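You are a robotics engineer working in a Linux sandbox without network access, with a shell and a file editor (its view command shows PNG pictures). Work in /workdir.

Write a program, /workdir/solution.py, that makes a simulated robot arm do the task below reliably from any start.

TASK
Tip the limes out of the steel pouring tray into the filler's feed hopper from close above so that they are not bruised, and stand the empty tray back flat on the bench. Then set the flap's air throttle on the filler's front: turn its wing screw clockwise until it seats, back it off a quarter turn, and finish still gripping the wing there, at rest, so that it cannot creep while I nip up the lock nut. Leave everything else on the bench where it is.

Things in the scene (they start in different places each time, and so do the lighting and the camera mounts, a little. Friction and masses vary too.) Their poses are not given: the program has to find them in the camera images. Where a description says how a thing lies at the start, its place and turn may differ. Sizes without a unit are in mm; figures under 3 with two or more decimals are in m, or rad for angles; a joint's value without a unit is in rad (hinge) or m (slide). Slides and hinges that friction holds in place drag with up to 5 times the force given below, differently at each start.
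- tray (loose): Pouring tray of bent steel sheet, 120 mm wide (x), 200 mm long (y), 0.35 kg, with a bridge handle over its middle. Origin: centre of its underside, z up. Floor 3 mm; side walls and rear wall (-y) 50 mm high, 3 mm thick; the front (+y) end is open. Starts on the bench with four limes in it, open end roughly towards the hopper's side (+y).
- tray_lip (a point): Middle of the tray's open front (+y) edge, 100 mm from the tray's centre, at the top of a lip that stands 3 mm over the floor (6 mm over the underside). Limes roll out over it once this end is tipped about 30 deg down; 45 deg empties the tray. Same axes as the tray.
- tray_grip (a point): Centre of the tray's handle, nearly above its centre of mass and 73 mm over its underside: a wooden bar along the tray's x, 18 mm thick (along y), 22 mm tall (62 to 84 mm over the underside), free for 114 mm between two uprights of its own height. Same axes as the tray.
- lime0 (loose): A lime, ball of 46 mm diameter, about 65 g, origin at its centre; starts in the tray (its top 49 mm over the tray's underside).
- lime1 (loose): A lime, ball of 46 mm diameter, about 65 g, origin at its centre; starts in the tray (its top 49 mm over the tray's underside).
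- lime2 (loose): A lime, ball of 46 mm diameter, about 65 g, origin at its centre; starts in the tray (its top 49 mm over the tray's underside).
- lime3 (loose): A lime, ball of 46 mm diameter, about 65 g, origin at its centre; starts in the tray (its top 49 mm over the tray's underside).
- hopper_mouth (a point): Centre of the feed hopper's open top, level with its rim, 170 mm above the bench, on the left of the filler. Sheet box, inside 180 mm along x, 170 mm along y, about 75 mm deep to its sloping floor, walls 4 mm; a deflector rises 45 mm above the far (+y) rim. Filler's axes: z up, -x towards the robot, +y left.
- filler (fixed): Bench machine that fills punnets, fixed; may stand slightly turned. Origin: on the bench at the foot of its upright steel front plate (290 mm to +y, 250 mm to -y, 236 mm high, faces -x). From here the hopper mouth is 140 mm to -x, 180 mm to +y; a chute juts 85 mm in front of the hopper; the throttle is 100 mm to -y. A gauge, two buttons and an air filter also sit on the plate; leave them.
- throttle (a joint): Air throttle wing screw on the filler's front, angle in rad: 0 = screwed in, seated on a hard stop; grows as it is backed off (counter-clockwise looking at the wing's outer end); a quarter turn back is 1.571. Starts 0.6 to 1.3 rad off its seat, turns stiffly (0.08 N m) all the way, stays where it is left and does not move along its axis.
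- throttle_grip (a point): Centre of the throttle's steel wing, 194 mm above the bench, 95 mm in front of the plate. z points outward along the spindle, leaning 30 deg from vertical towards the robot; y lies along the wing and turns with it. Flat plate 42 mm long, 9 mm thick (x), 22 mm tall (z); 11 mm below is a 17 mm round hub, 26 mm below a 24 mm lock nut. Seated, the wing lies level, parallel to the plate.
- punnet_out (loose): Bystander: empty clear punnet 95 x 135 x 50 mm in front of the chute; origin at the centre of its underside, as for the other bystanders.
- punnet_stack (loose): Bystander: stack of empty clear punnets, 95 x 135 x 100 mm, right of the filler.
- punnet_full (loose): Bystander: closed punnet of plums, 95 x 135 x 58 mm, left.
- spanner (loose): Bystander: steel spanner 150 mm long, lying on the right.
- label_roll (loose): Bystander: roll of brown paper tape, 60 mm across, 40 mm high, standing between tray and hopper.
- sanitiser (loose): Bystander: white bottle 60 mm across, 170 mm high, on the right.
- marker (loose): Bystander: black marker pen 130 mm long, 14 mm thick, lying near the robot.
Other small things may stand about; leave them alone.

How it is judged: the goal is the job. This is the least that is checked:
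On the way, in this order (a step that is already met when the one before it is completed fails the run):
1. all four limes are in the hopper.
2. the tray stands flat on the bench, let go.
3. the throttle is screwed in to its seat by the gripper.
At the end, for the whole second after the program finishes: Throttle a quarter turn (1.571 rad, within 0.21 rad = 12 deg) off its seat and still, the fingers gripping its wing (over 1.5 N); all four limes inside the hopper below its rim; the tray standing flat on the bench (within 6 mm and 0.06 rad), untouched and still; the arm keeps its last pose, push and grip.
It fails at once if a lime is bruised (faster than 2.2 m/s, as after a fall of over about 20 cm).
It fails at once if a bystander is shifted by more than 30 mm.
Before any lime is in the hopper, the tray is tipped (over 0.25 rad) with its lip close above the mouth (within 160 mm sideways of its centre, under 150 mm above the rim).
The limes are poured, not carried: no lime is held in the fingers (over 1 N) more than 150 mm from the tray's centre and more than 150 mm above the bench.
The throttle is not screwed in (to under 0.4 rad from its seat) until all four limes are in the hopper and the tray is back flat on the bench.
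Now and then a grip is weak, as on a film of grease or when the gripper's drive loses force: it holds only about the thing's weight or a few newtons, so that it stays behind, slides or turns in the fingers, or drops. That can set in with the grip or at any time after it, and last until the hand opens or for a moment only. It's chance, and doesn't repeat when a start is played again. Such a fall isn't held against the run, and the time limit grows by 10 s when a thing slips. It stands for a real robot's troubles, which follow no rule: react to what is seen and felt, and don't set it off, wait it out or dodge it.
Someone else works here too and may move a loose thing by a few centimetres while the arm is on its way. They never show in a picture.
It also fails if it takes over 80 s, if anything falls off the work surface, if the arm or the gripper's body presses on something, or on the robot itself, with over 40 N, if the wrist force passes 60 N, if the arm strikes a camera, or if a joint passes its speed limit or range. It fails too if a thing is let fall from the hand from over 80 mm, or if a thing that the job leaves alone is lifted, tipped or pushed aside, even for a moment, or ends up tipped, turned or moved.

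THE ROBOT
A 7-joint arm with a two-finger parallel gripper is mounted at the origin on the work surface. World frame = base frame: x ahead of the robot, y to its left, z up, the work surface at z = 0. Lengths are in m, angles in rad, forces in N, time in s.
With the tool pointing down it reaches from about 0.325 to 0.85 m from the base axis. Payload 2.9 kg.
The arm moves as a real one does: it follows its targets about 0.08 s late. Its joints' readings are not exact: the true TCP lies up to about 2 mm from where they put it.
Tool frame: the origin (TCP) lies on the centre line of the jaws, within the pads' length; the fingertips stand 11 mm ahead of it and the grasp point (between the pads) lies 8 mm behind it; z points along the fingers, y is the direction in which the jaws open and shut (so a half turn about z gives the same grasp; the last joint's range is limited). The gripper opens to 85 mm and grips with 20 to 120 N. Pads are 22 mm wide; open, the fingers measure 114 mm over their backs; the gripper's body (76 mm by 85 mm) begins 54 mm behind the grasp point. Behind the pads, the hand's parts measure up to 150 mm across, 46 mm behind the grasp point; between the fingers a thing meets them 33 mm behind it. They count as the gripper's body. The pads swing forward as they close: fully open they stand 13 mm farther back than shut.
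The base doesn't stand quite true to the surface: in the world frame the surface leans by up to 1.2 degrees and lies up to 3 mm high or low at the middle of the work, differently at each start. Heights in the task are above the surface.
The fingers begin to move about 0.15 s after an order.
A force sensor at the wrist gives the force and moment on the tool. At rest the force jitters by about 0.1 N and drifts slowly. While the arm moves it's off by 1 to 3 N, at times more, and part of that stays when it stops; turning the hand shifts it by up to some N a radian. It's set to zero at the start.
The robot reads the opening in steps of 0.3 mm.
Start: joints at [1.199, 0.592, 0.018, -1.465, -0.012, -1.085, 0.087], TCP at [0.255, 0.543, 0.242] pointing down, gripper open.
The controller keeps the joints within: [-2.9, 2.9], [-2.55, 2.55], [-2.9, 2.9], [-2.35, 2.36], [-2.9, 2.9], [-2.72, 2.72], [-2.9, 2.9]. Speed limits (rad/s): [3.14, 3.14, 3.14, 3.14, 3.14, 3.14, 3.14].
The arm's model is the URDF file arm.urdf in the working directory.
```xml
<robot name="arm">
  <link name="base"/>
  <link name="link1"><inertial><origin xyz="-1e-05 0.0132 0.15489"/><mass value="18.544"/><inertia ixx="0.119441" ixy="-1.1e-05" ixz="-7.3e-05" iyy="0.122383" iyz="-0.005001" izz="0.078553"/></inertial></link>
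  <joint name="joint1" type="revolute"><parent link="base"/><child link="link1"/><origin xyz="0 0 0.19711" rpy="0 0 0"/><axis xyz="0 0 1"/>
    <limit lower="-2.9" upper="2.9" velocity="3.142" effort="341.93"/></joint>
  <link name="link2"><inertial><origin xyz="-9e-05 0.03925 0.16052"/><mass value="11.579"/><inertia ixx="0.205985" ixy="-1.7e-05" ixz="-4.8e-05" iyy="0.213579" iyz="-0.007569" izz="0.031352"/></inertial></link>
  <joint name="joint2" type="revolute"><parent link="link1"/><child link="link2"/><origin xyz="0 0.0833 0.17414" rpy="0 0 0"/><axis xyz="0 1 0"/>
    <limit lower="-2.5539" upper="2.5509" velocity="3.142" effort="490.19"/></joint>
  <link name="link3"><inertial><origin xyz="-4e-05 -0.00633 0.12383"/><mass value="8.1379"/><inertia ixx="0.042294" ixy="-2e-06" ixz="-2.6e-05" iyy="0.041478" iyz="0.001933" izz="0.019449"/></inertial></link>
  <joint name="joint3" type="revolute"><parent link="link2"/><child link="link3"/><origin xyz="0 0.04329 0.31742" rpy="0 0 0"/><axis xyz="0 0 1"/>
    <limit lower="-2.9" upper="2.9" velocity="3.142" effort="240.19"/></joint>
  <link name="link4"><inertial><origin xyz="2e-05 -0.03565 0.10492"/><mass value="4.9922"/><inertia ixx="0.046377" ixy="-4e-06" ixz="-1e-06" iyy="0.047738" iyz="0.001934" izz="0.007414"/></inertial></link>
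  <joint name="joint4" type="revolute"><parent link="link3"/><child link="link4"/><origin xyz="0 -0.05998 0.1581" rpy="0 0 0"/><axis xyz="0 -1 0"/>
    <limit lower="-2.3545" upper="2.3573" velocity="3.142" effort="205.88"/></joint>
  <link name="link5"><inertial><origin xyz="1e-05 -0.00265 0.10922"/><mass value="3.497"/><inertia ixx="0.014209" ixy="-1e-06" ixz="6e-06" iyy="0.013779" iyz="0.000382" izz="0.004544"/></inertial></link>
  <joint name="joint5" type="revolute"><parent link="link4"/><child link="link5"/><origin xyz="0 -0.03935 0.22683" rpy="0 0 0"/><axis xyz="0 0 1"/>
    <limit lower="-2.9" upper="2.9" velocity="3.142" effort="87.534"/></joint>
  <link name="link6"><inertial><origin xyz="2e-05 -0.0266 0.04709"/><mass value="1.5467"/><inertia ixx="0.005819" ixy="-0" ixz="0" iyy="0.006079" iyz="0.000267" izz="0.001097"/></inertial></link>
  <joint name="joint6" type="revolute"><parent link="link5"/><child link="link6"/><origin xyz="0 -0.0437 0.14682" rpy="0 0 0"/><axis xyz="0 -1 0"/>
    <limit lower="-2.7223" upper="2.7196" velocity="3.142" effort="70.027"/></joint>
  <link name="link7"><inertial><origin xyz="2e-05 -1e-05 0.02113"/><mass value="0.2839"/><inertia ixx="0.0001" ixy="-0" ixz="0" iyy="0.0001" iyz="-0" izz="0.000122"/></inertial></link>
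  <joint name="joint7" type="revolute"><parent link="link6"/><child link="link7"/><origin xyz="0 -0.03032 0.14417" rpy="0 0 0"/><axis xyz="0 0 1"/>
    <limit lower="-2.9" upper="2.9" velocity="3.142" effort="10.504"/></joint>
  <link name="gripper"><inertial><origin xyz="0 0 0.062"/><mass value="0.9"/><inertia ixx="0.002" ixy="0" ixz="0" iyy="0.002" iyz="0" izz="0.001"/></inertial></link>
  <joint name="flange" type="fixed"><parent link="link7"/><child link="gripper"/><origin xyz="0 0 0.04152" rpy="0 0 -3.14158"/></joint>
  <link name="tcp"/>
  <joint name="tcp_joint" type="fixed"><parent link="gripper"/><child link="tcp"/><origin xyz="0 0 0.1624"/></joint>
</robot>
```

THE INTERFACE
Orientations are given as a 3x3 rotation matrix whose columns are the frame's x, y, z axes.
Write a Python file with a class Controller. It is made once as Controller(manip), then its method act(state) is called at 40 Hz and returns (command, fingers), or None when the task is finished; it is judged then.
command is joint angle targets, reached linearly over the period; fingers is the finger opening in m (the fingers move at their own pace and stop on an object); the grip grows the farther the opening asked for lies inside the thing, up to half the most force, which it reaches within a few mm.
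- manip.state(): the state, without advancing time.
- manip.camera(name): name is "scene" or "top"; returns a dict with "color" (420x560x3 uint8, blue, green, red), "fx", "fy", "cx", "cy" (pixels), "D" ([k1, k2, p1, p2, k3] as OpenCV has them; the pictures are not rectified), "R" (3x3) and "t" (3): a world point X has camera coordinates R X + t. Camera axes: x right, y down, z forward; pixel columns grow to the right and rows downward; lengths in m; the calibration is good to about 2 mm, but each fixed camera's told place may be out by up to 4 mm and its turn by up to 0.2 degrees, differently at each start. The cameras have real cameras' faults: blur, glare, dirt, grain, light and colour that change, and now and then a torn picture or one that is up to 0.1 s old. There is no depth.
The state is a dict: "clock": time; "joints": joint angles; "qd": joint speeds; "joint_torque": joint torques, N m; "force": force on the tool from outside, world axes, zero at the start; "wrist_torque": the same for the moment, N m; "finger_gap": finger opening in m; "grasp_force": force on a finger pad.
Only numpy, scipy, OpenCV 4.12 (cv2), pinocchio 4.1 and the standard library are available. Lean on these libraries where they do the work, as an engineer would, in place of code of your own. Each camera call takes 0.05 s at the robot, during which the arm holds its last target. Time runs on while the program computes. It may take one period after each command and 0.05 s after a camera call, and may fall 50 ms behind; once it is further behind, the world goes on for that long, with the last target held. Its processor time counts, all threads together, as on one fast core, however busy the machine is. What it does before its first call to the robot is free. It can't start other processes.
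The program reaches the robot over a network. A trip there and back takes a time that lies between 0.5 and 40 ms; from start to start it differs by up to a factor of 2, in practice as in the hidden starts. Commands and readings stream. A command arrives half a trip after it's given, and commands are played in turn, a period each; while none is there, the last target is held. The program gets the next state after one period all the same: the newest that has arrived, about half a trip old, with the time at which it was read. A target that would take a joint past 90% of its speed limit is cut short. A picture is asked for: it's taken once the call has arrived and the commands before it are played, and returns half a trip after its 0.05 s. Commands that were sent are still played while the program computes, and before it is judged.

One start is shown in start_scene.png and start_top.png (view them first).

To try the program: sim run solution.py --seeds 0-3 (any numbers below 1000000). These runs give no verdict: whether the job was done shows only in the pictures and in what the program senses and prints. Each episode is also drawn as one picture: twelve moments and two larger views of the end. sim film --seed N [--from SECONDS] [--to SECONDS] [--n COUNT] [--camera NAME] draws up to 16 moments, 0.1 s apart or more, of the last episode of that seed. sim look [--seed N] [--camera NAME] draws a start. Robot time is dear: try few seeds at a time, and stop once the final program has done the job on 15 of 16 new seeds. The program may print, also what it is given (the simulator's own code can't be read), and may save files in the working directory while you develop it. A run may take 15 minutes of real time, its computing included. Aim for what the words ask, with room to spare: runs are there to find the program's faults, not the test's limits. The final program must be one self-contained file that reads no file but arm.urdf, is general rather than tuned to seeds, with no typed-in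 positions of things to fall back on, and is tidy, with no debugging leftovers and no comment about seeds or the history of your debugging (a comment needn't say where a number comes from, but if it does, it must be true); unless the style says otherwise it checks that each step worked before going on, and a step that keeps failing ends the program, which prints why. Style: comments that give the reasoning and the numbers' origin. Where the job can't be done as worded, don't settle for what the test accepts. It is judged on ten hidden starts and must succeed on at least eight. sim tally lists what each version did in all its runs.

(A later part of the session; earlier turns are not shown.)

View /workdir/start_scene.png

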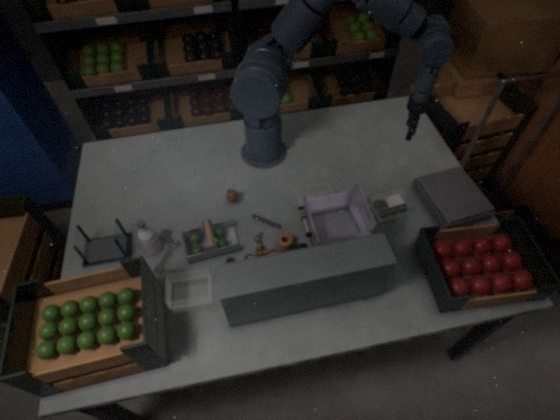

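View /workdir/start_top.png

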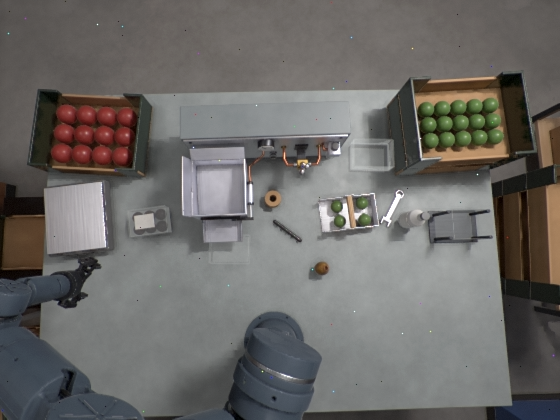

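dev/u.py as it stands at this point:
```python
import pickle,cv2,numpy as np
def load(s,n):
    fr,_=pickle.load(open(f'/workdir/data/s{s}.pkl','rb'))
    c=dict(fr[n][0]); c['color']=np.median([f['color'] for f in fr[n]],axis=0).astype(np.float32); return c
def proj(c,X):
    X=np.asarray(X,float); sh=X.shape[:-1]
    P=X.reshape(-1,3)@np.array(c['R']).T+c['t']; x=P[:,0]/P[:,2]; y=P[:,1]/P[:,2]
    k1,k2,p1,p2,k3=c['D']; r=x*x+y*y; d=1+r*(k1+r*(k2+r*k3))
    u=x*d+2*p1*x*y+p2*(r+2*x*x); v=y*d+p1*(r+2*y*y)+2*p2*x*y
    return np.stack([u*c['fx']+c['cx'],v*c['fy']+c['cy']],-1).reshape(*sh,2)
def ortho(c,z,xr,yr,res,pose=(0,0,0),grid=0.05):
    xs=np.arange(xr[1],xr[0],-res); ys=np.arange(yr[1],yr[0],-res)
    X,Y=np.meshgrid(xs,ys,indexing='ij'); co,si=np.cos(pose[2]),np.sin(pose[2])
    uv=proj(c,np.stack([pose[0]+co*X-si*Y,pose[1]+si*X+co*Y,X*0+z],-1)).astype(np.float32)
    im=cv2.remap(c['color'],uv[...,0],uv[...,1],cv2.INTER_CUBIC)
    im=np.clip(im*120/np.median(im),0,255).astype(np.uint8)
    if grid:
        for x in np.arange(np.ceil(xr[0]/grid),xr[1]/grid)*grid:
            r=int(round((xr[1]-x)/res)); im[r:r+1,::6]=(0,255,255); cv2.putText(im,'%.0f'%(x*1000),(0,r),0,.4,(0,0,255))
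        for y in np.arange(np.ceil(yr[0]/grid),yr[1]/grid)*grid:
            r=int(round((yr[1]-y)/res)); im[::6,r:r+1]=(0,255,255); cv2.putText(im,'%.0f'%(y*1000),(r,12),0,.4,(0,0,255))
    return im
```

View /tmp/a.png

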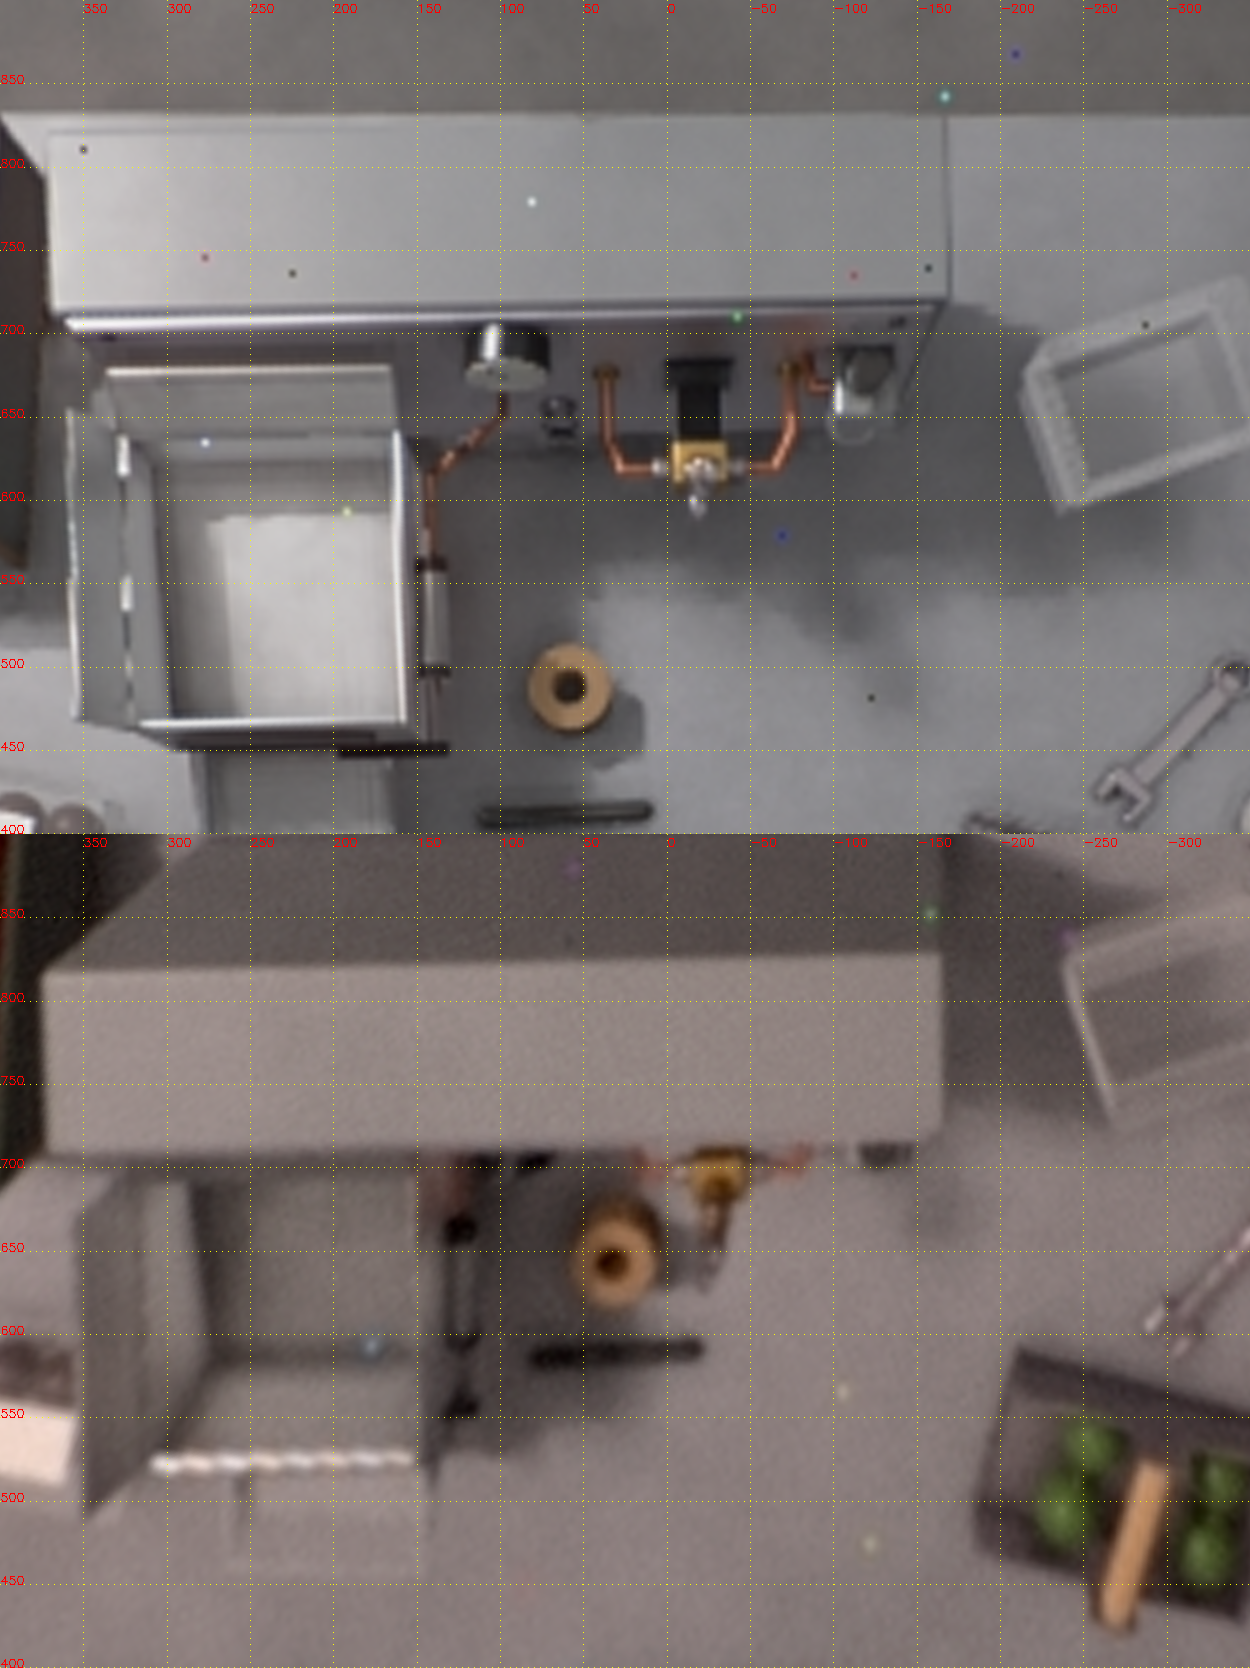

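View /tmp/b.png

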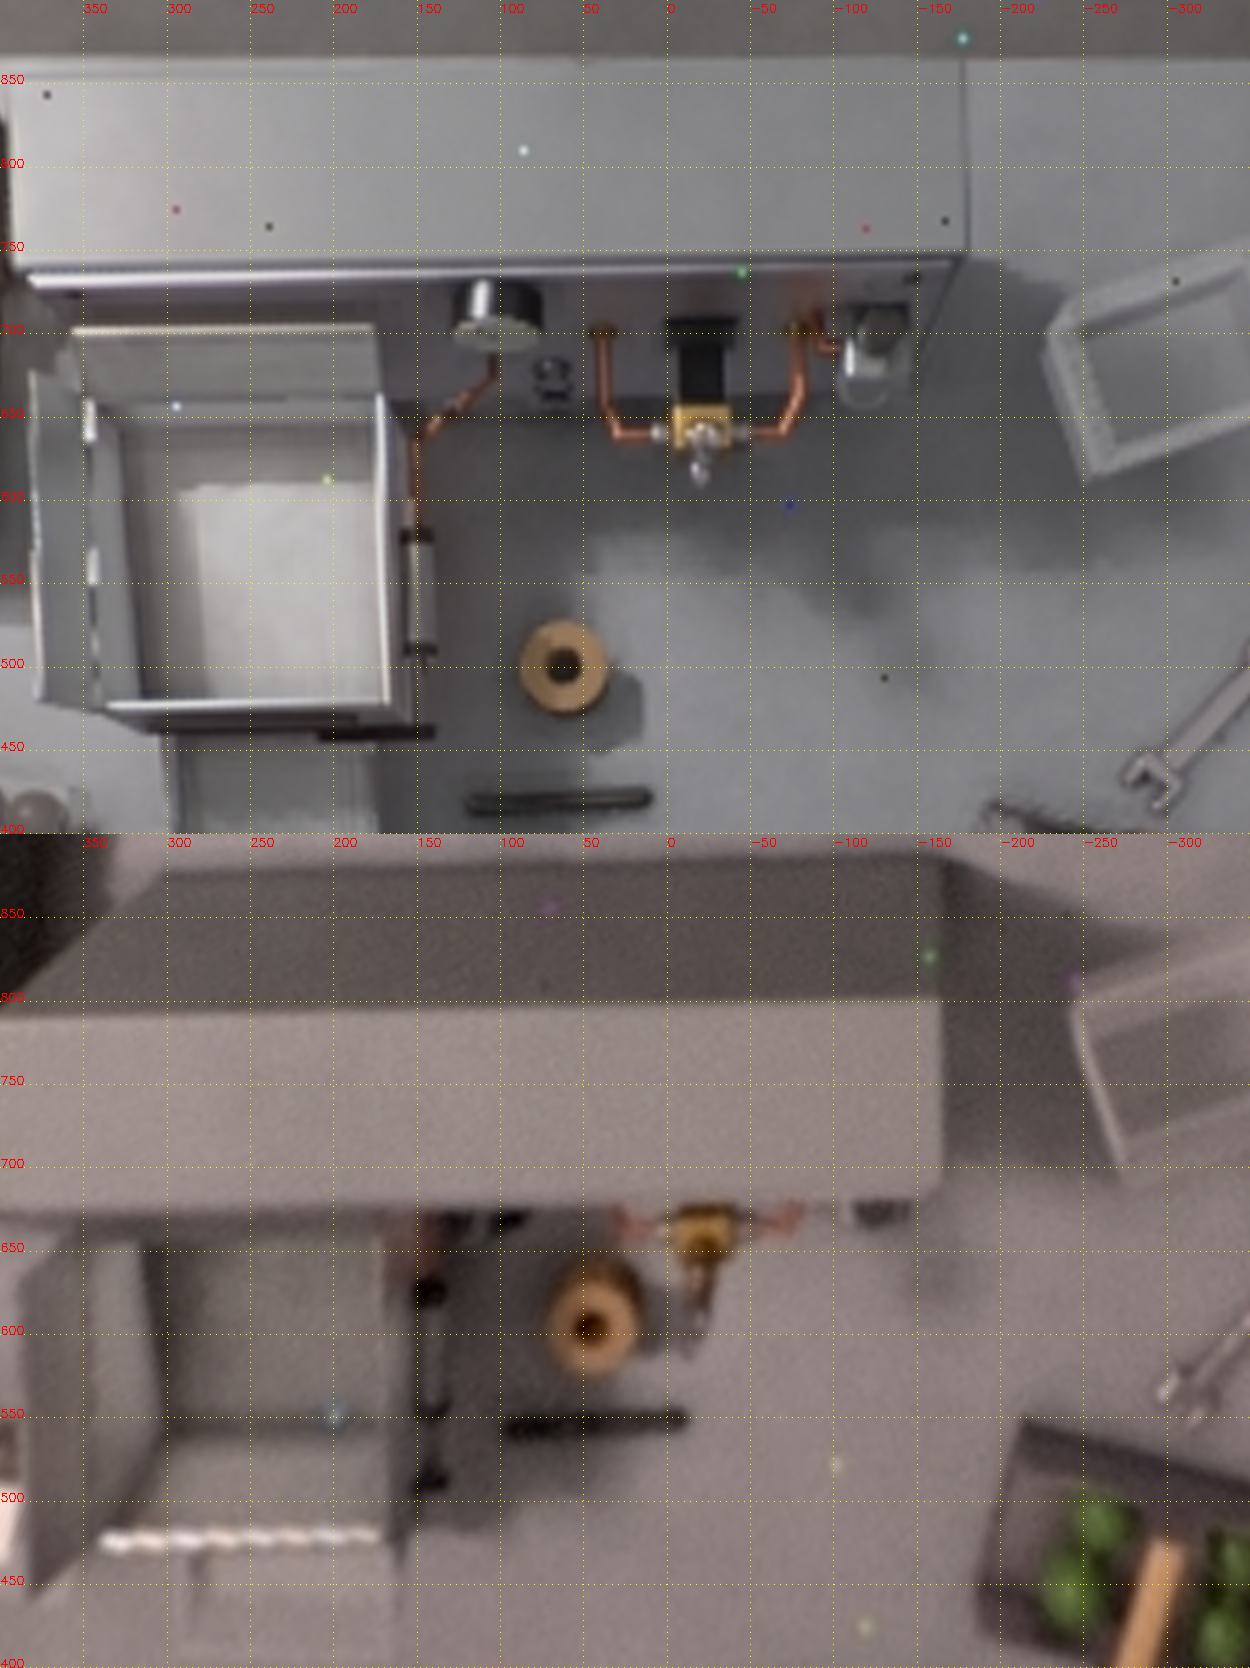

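```bash
cd /workdir/dev; cat > fit.py <<'E'
from u import *
import time
def maps(c,sig):
    im=cv2.medianBlur(c['color'],3) if sig>1.2 else c['color']
    g=np.log(cv2.GaussianBlur(im.mean(2),(0,0),sig)+8)
    gx,gy=cv2.Sobel(g,-1,1,0)/8,cv2.Sobel(g,-1,0,1)/8
    m=np.hypot(gx,gy)+0.03/sig
    return np.dstack([gx/m,gy/m]).astype(np.float32)
def samples(segs,step):
    P=[];T=[]
    for a,b in segs:
        a=np.array(a,float);b=np.array(b,float);L=np.linalg.norm(b-a);n=max(2,int(L/step))
        for t in (np.arange(n)+.5)/n: P.append(a+t*(b-a));T.append((b-a)/L)
    return np.array(P),np.array(T)
def place(P,pose):
    co,si=np.cos(pose[2]),np.sin(pose[2])
    return P@np.array([[co,si,0],[-si,co,0],[0,0,1]])+[pose[0],pose[1],pose[3] if len(pose)>3 else 0]
def score(c,G,P,T,xy,yaw):
    W=place(P,(0,0,yaw));D=place(T,(0,0,yaw))
    off=np.c_[xy,np.zeros(len(xy))]
    m=off.mean(0); d=proj(c,W+m+.01*D)-proj(c,W+m); d/=np.linalg.norm(d,axis=1)[:,None]
    uv=proj(c,W[None]+off[:,None]).astype(np.float32)
    g=cv2.remap(G,uv,None,cv2.INTER_LINEAR)
    return np.abs(g[...,0]*d[:,1]-g[...,1]*d[:,0]).mean(1)-np.abs(g[...,0]*d[:,0]+g[...,1]*d[:,1]).mean(1)
def search(c,G,P,T,xs,ys,yaws):
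    xy=np.stack(np.meshgrid(xs,ys),-1).reshape(-1,2)
    S=np.array([score(c,G,P,T,xy,a) for a in yaws]); i,j=np.unravel_index(S.argmax(),S.shape)
    return np.r_[xy[j],yaws[i]],S.max()
def loop(*p): return list(zip(p,p[1:]))
Z=.24
F=loop((0,-.25,Z),(0,.29,Z),(.115,.29,Z),(.115,-.25,Z),(0,-.25,Z))+loop((-.05,.093,.17),(-.232,.093,.17),(-.232,.267,.17))
if __name__=='__main__':
    out=[];poses=[]
    for s in range(8):
        c=load(s,'top');t=time.time()
        P,T=samples(F,.02)
        p,v=search(c,maps(c,1.5),P,T,np.arange(.55,.85,.006),np.arange(-.15,.3,.006),np.arange(-.25,.25,.025))
        P,T=samples(F,.005);r=np.arange(-8,9)
        p2,v2=search(c,maps(c,1.),P,T,p[0]+r*.0008,p[1]+r*.0008,p[2]+r*.003)
        print(s,p.round(4),v,p2.round(4),v2,time.time()-t);poses.append(p2)
    np.save('poses.npy',poses)
    for n in('top','scene'):
      ims=[np.mean([ortho(load(s,n),z,(-.33,.15),(-.3,.35),.0007,poses[s]) for s in range(8)],0) for z in (.24,.17,.12,.06)]
      cv2.imwrite(f'/tmp/{n}.png',np.vstack([np.hstack(ims[:2]),np.hstack(ims[2:])]))
E
python3 fit.py
```

View /tmp/top.png

View /tmp/scene.png

```text
0 [ 0.652 -0.024 -0.1  ] 0.5987697535384715 [ 0.6488 -0.0264 -0.115 ] 0.5850130833379442 3.400420904159546
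1 [0.592 0.096 0.125] 0.6278481942280147 [0.5896 0.092  0.107 ] 0.6378722031422253 2.673801898956299
2 [ 0.724 -0.024  0.025] 0.7039884780527396 [ 0.72   -0.0248  0.022 ] 0.6641866411877312 2.628965139389038
3 [0.712 0.078 0.025] 0.648879207833468 [0.7176 0.0764 0.004 ] 0.5989060873672719 0.9055707454681396
4 [ 0.64   0.114 -0.025] 0.6959180735326789 [ 0.6376  0.114  -0.037 ] 0.6906332226326616 1.345585584640503
5 [ 0.616  0.036 -0.   ] 0.6062027256875275 [0.6176 0.036  0.009 ] 0.6113526661411854 0.927196741104126
6 [ 0.706  0.108 -0.025] 0.6648652432910123 [ 0.7028  0.1064 -0.031 ] 0.6721919303591588 2.1092114448547363
7 [ 0.694  0.132 -0.075] 0.5908288794664048 [ 0.694  0.132 -0.075] 0.630770113734734 0.8990299701690674
[ WARN:0@34.910] global loadsave.cpp:1063 imwrite_ Unsupported depth image for selected encoder is fallbacked to CV_8U.
```

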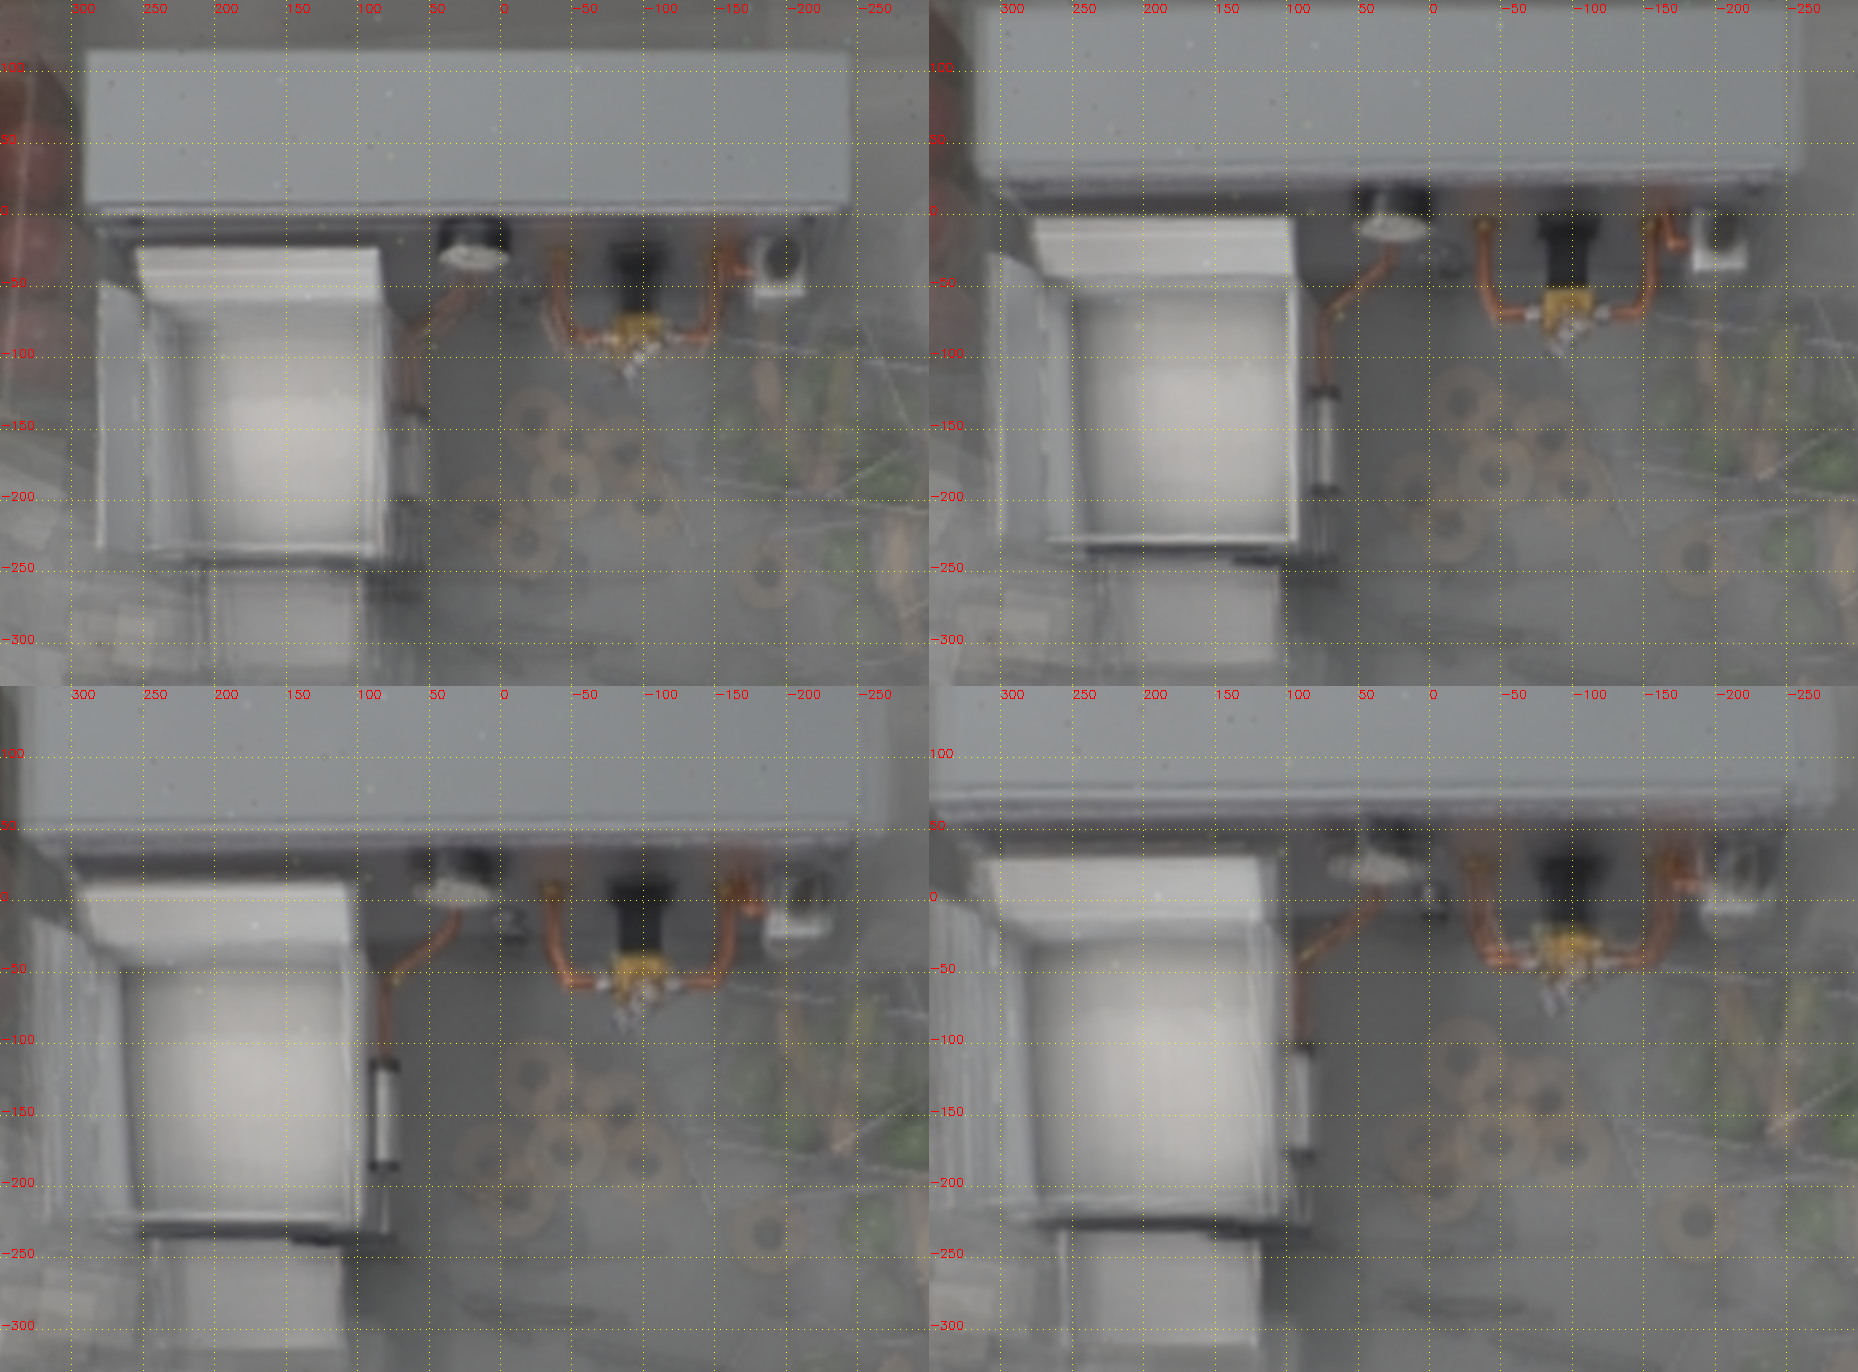

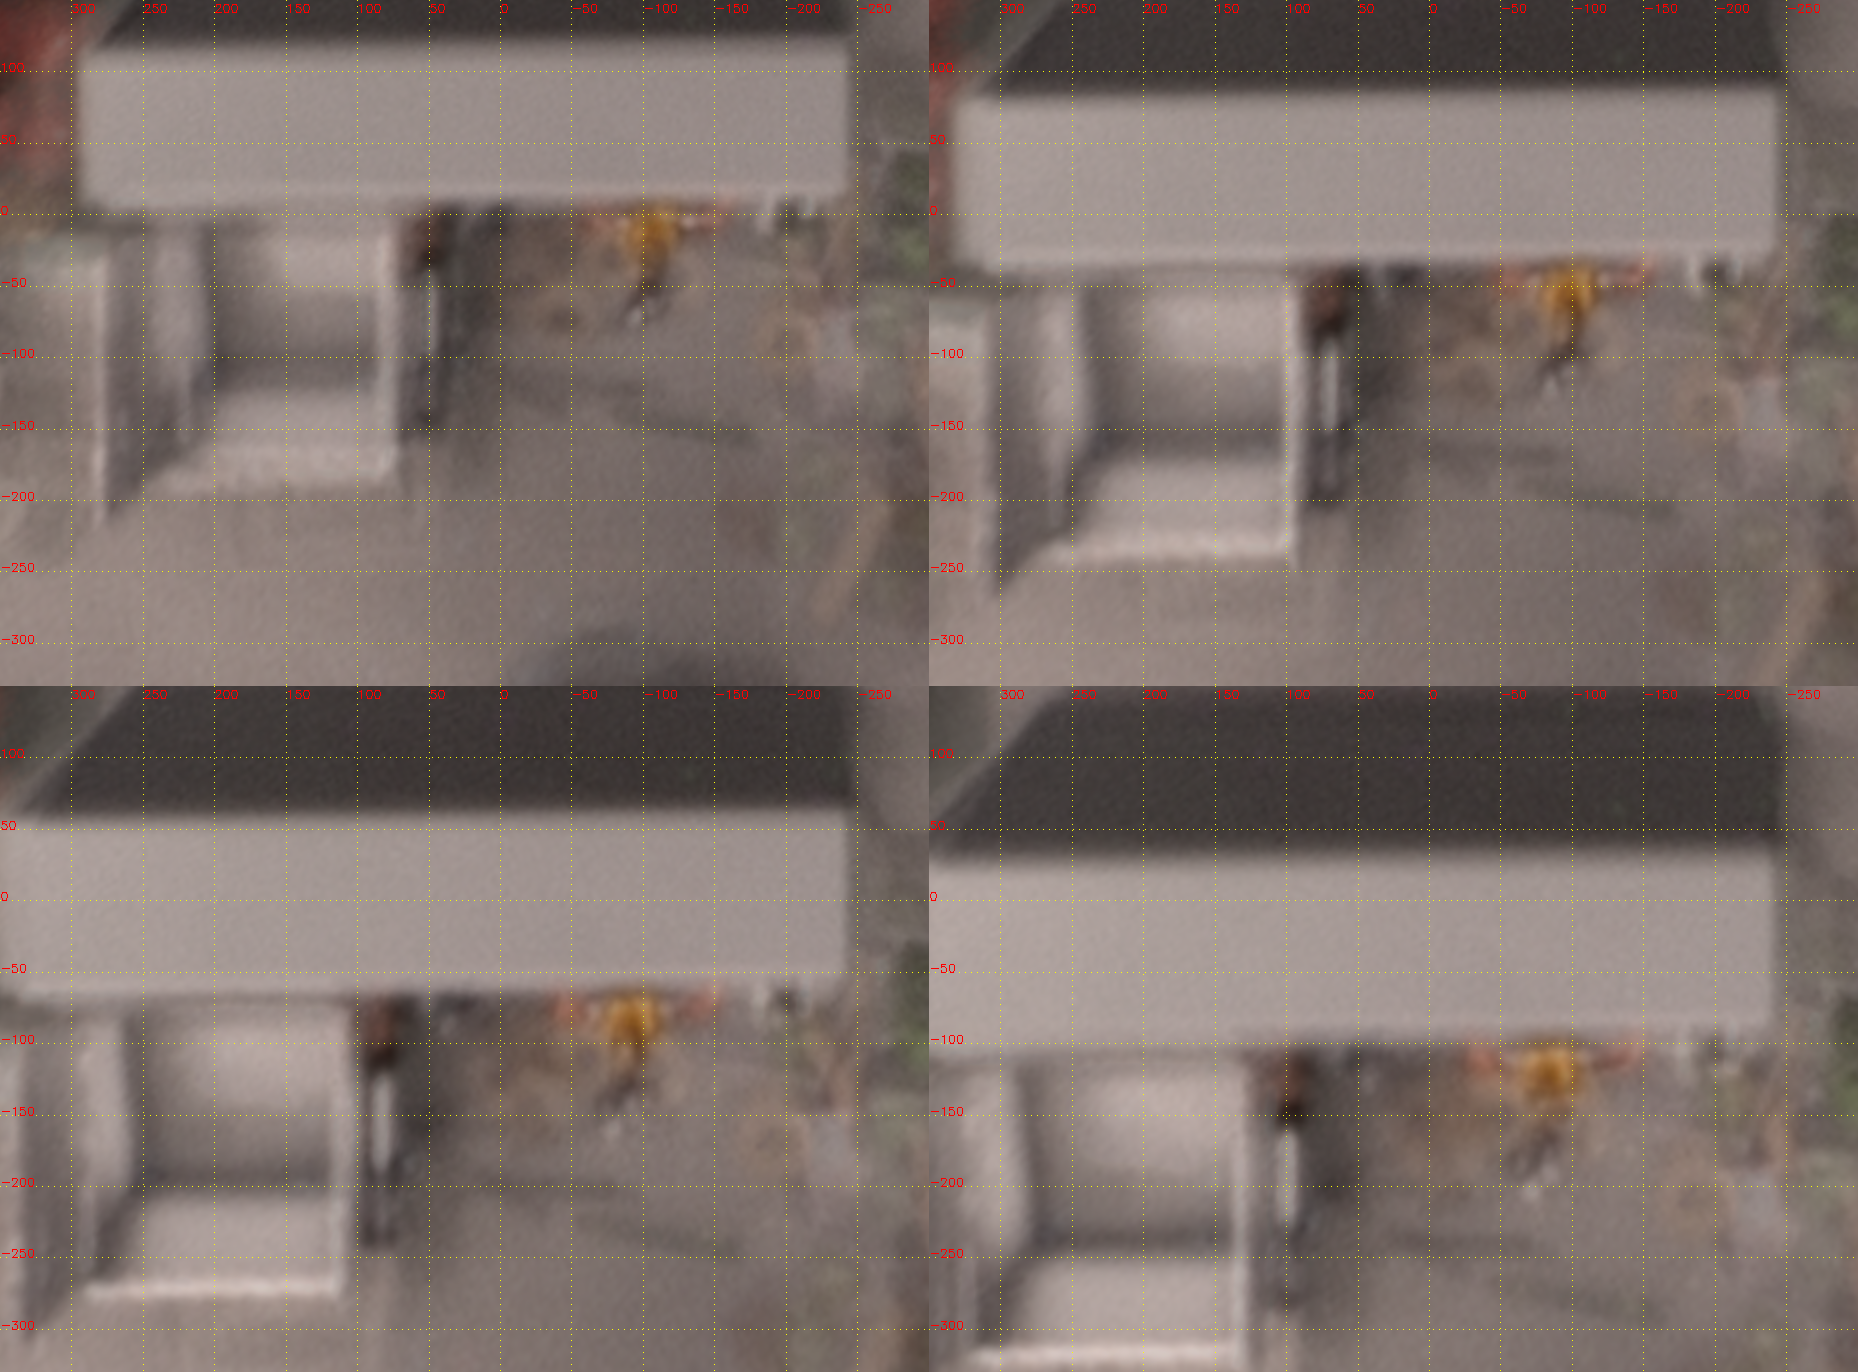

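```bash
cd /workdir; time (for s in $(seq 8 31); do sim look --seed $s --camera top; done) ; ls pics
```

```text
picture: /workdir/pics/look_1.png
picture: /workdir/pics/look_2.png
picture: /workdir/pics/look_3.png
picture: /workdir/pics/look_4.png
picture: /workdir/pics/look_5.png
picture: /workdir/pics/look_6.png
picture: /workdir/pics/look_7.png
picture: /workdir/pics/look_8.png
picture: /workdir/pics/look_9.png
picture: /workdir/pics/look_10.png
picture: /workdir/pics/look_11.png
picture: /workdir/pics/look_12.png
picture: /workdir/pics/look_13.png
picture: /workdir/pics/look_14.png
picture: /workdir/pics/look_15.png
picture: /workdir/pics/look_16.png
picture: /workdir/pics/look_17.png
picture: /workdir/pics/look_18.png
picture: /workdir/pics/look_19.png
picture: /workdir/pics/look_20.png
picture: /workdir/pics/look_21.png
picture: /workdir/pics/look_22.png
picture: /workdir/pics/look_23.png
picture: /workdir/pics/look_24.png
look_1.png
look_10.png
look_11.png
look_12.png
look_13.png
look_14.png
look_15.png
look_16.png
look_17.png
look_18.png
look_19.png
look_2.png
look_20.png
look_21.png
look_22.png
look_23.png
look_24.png
look_3.png
look_4.png
look_5.png
look_6.png
look_7.png
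look_8.png
look_9.png

real	3m20.523s
user	0m1.018s
sys	0m0.526s
```

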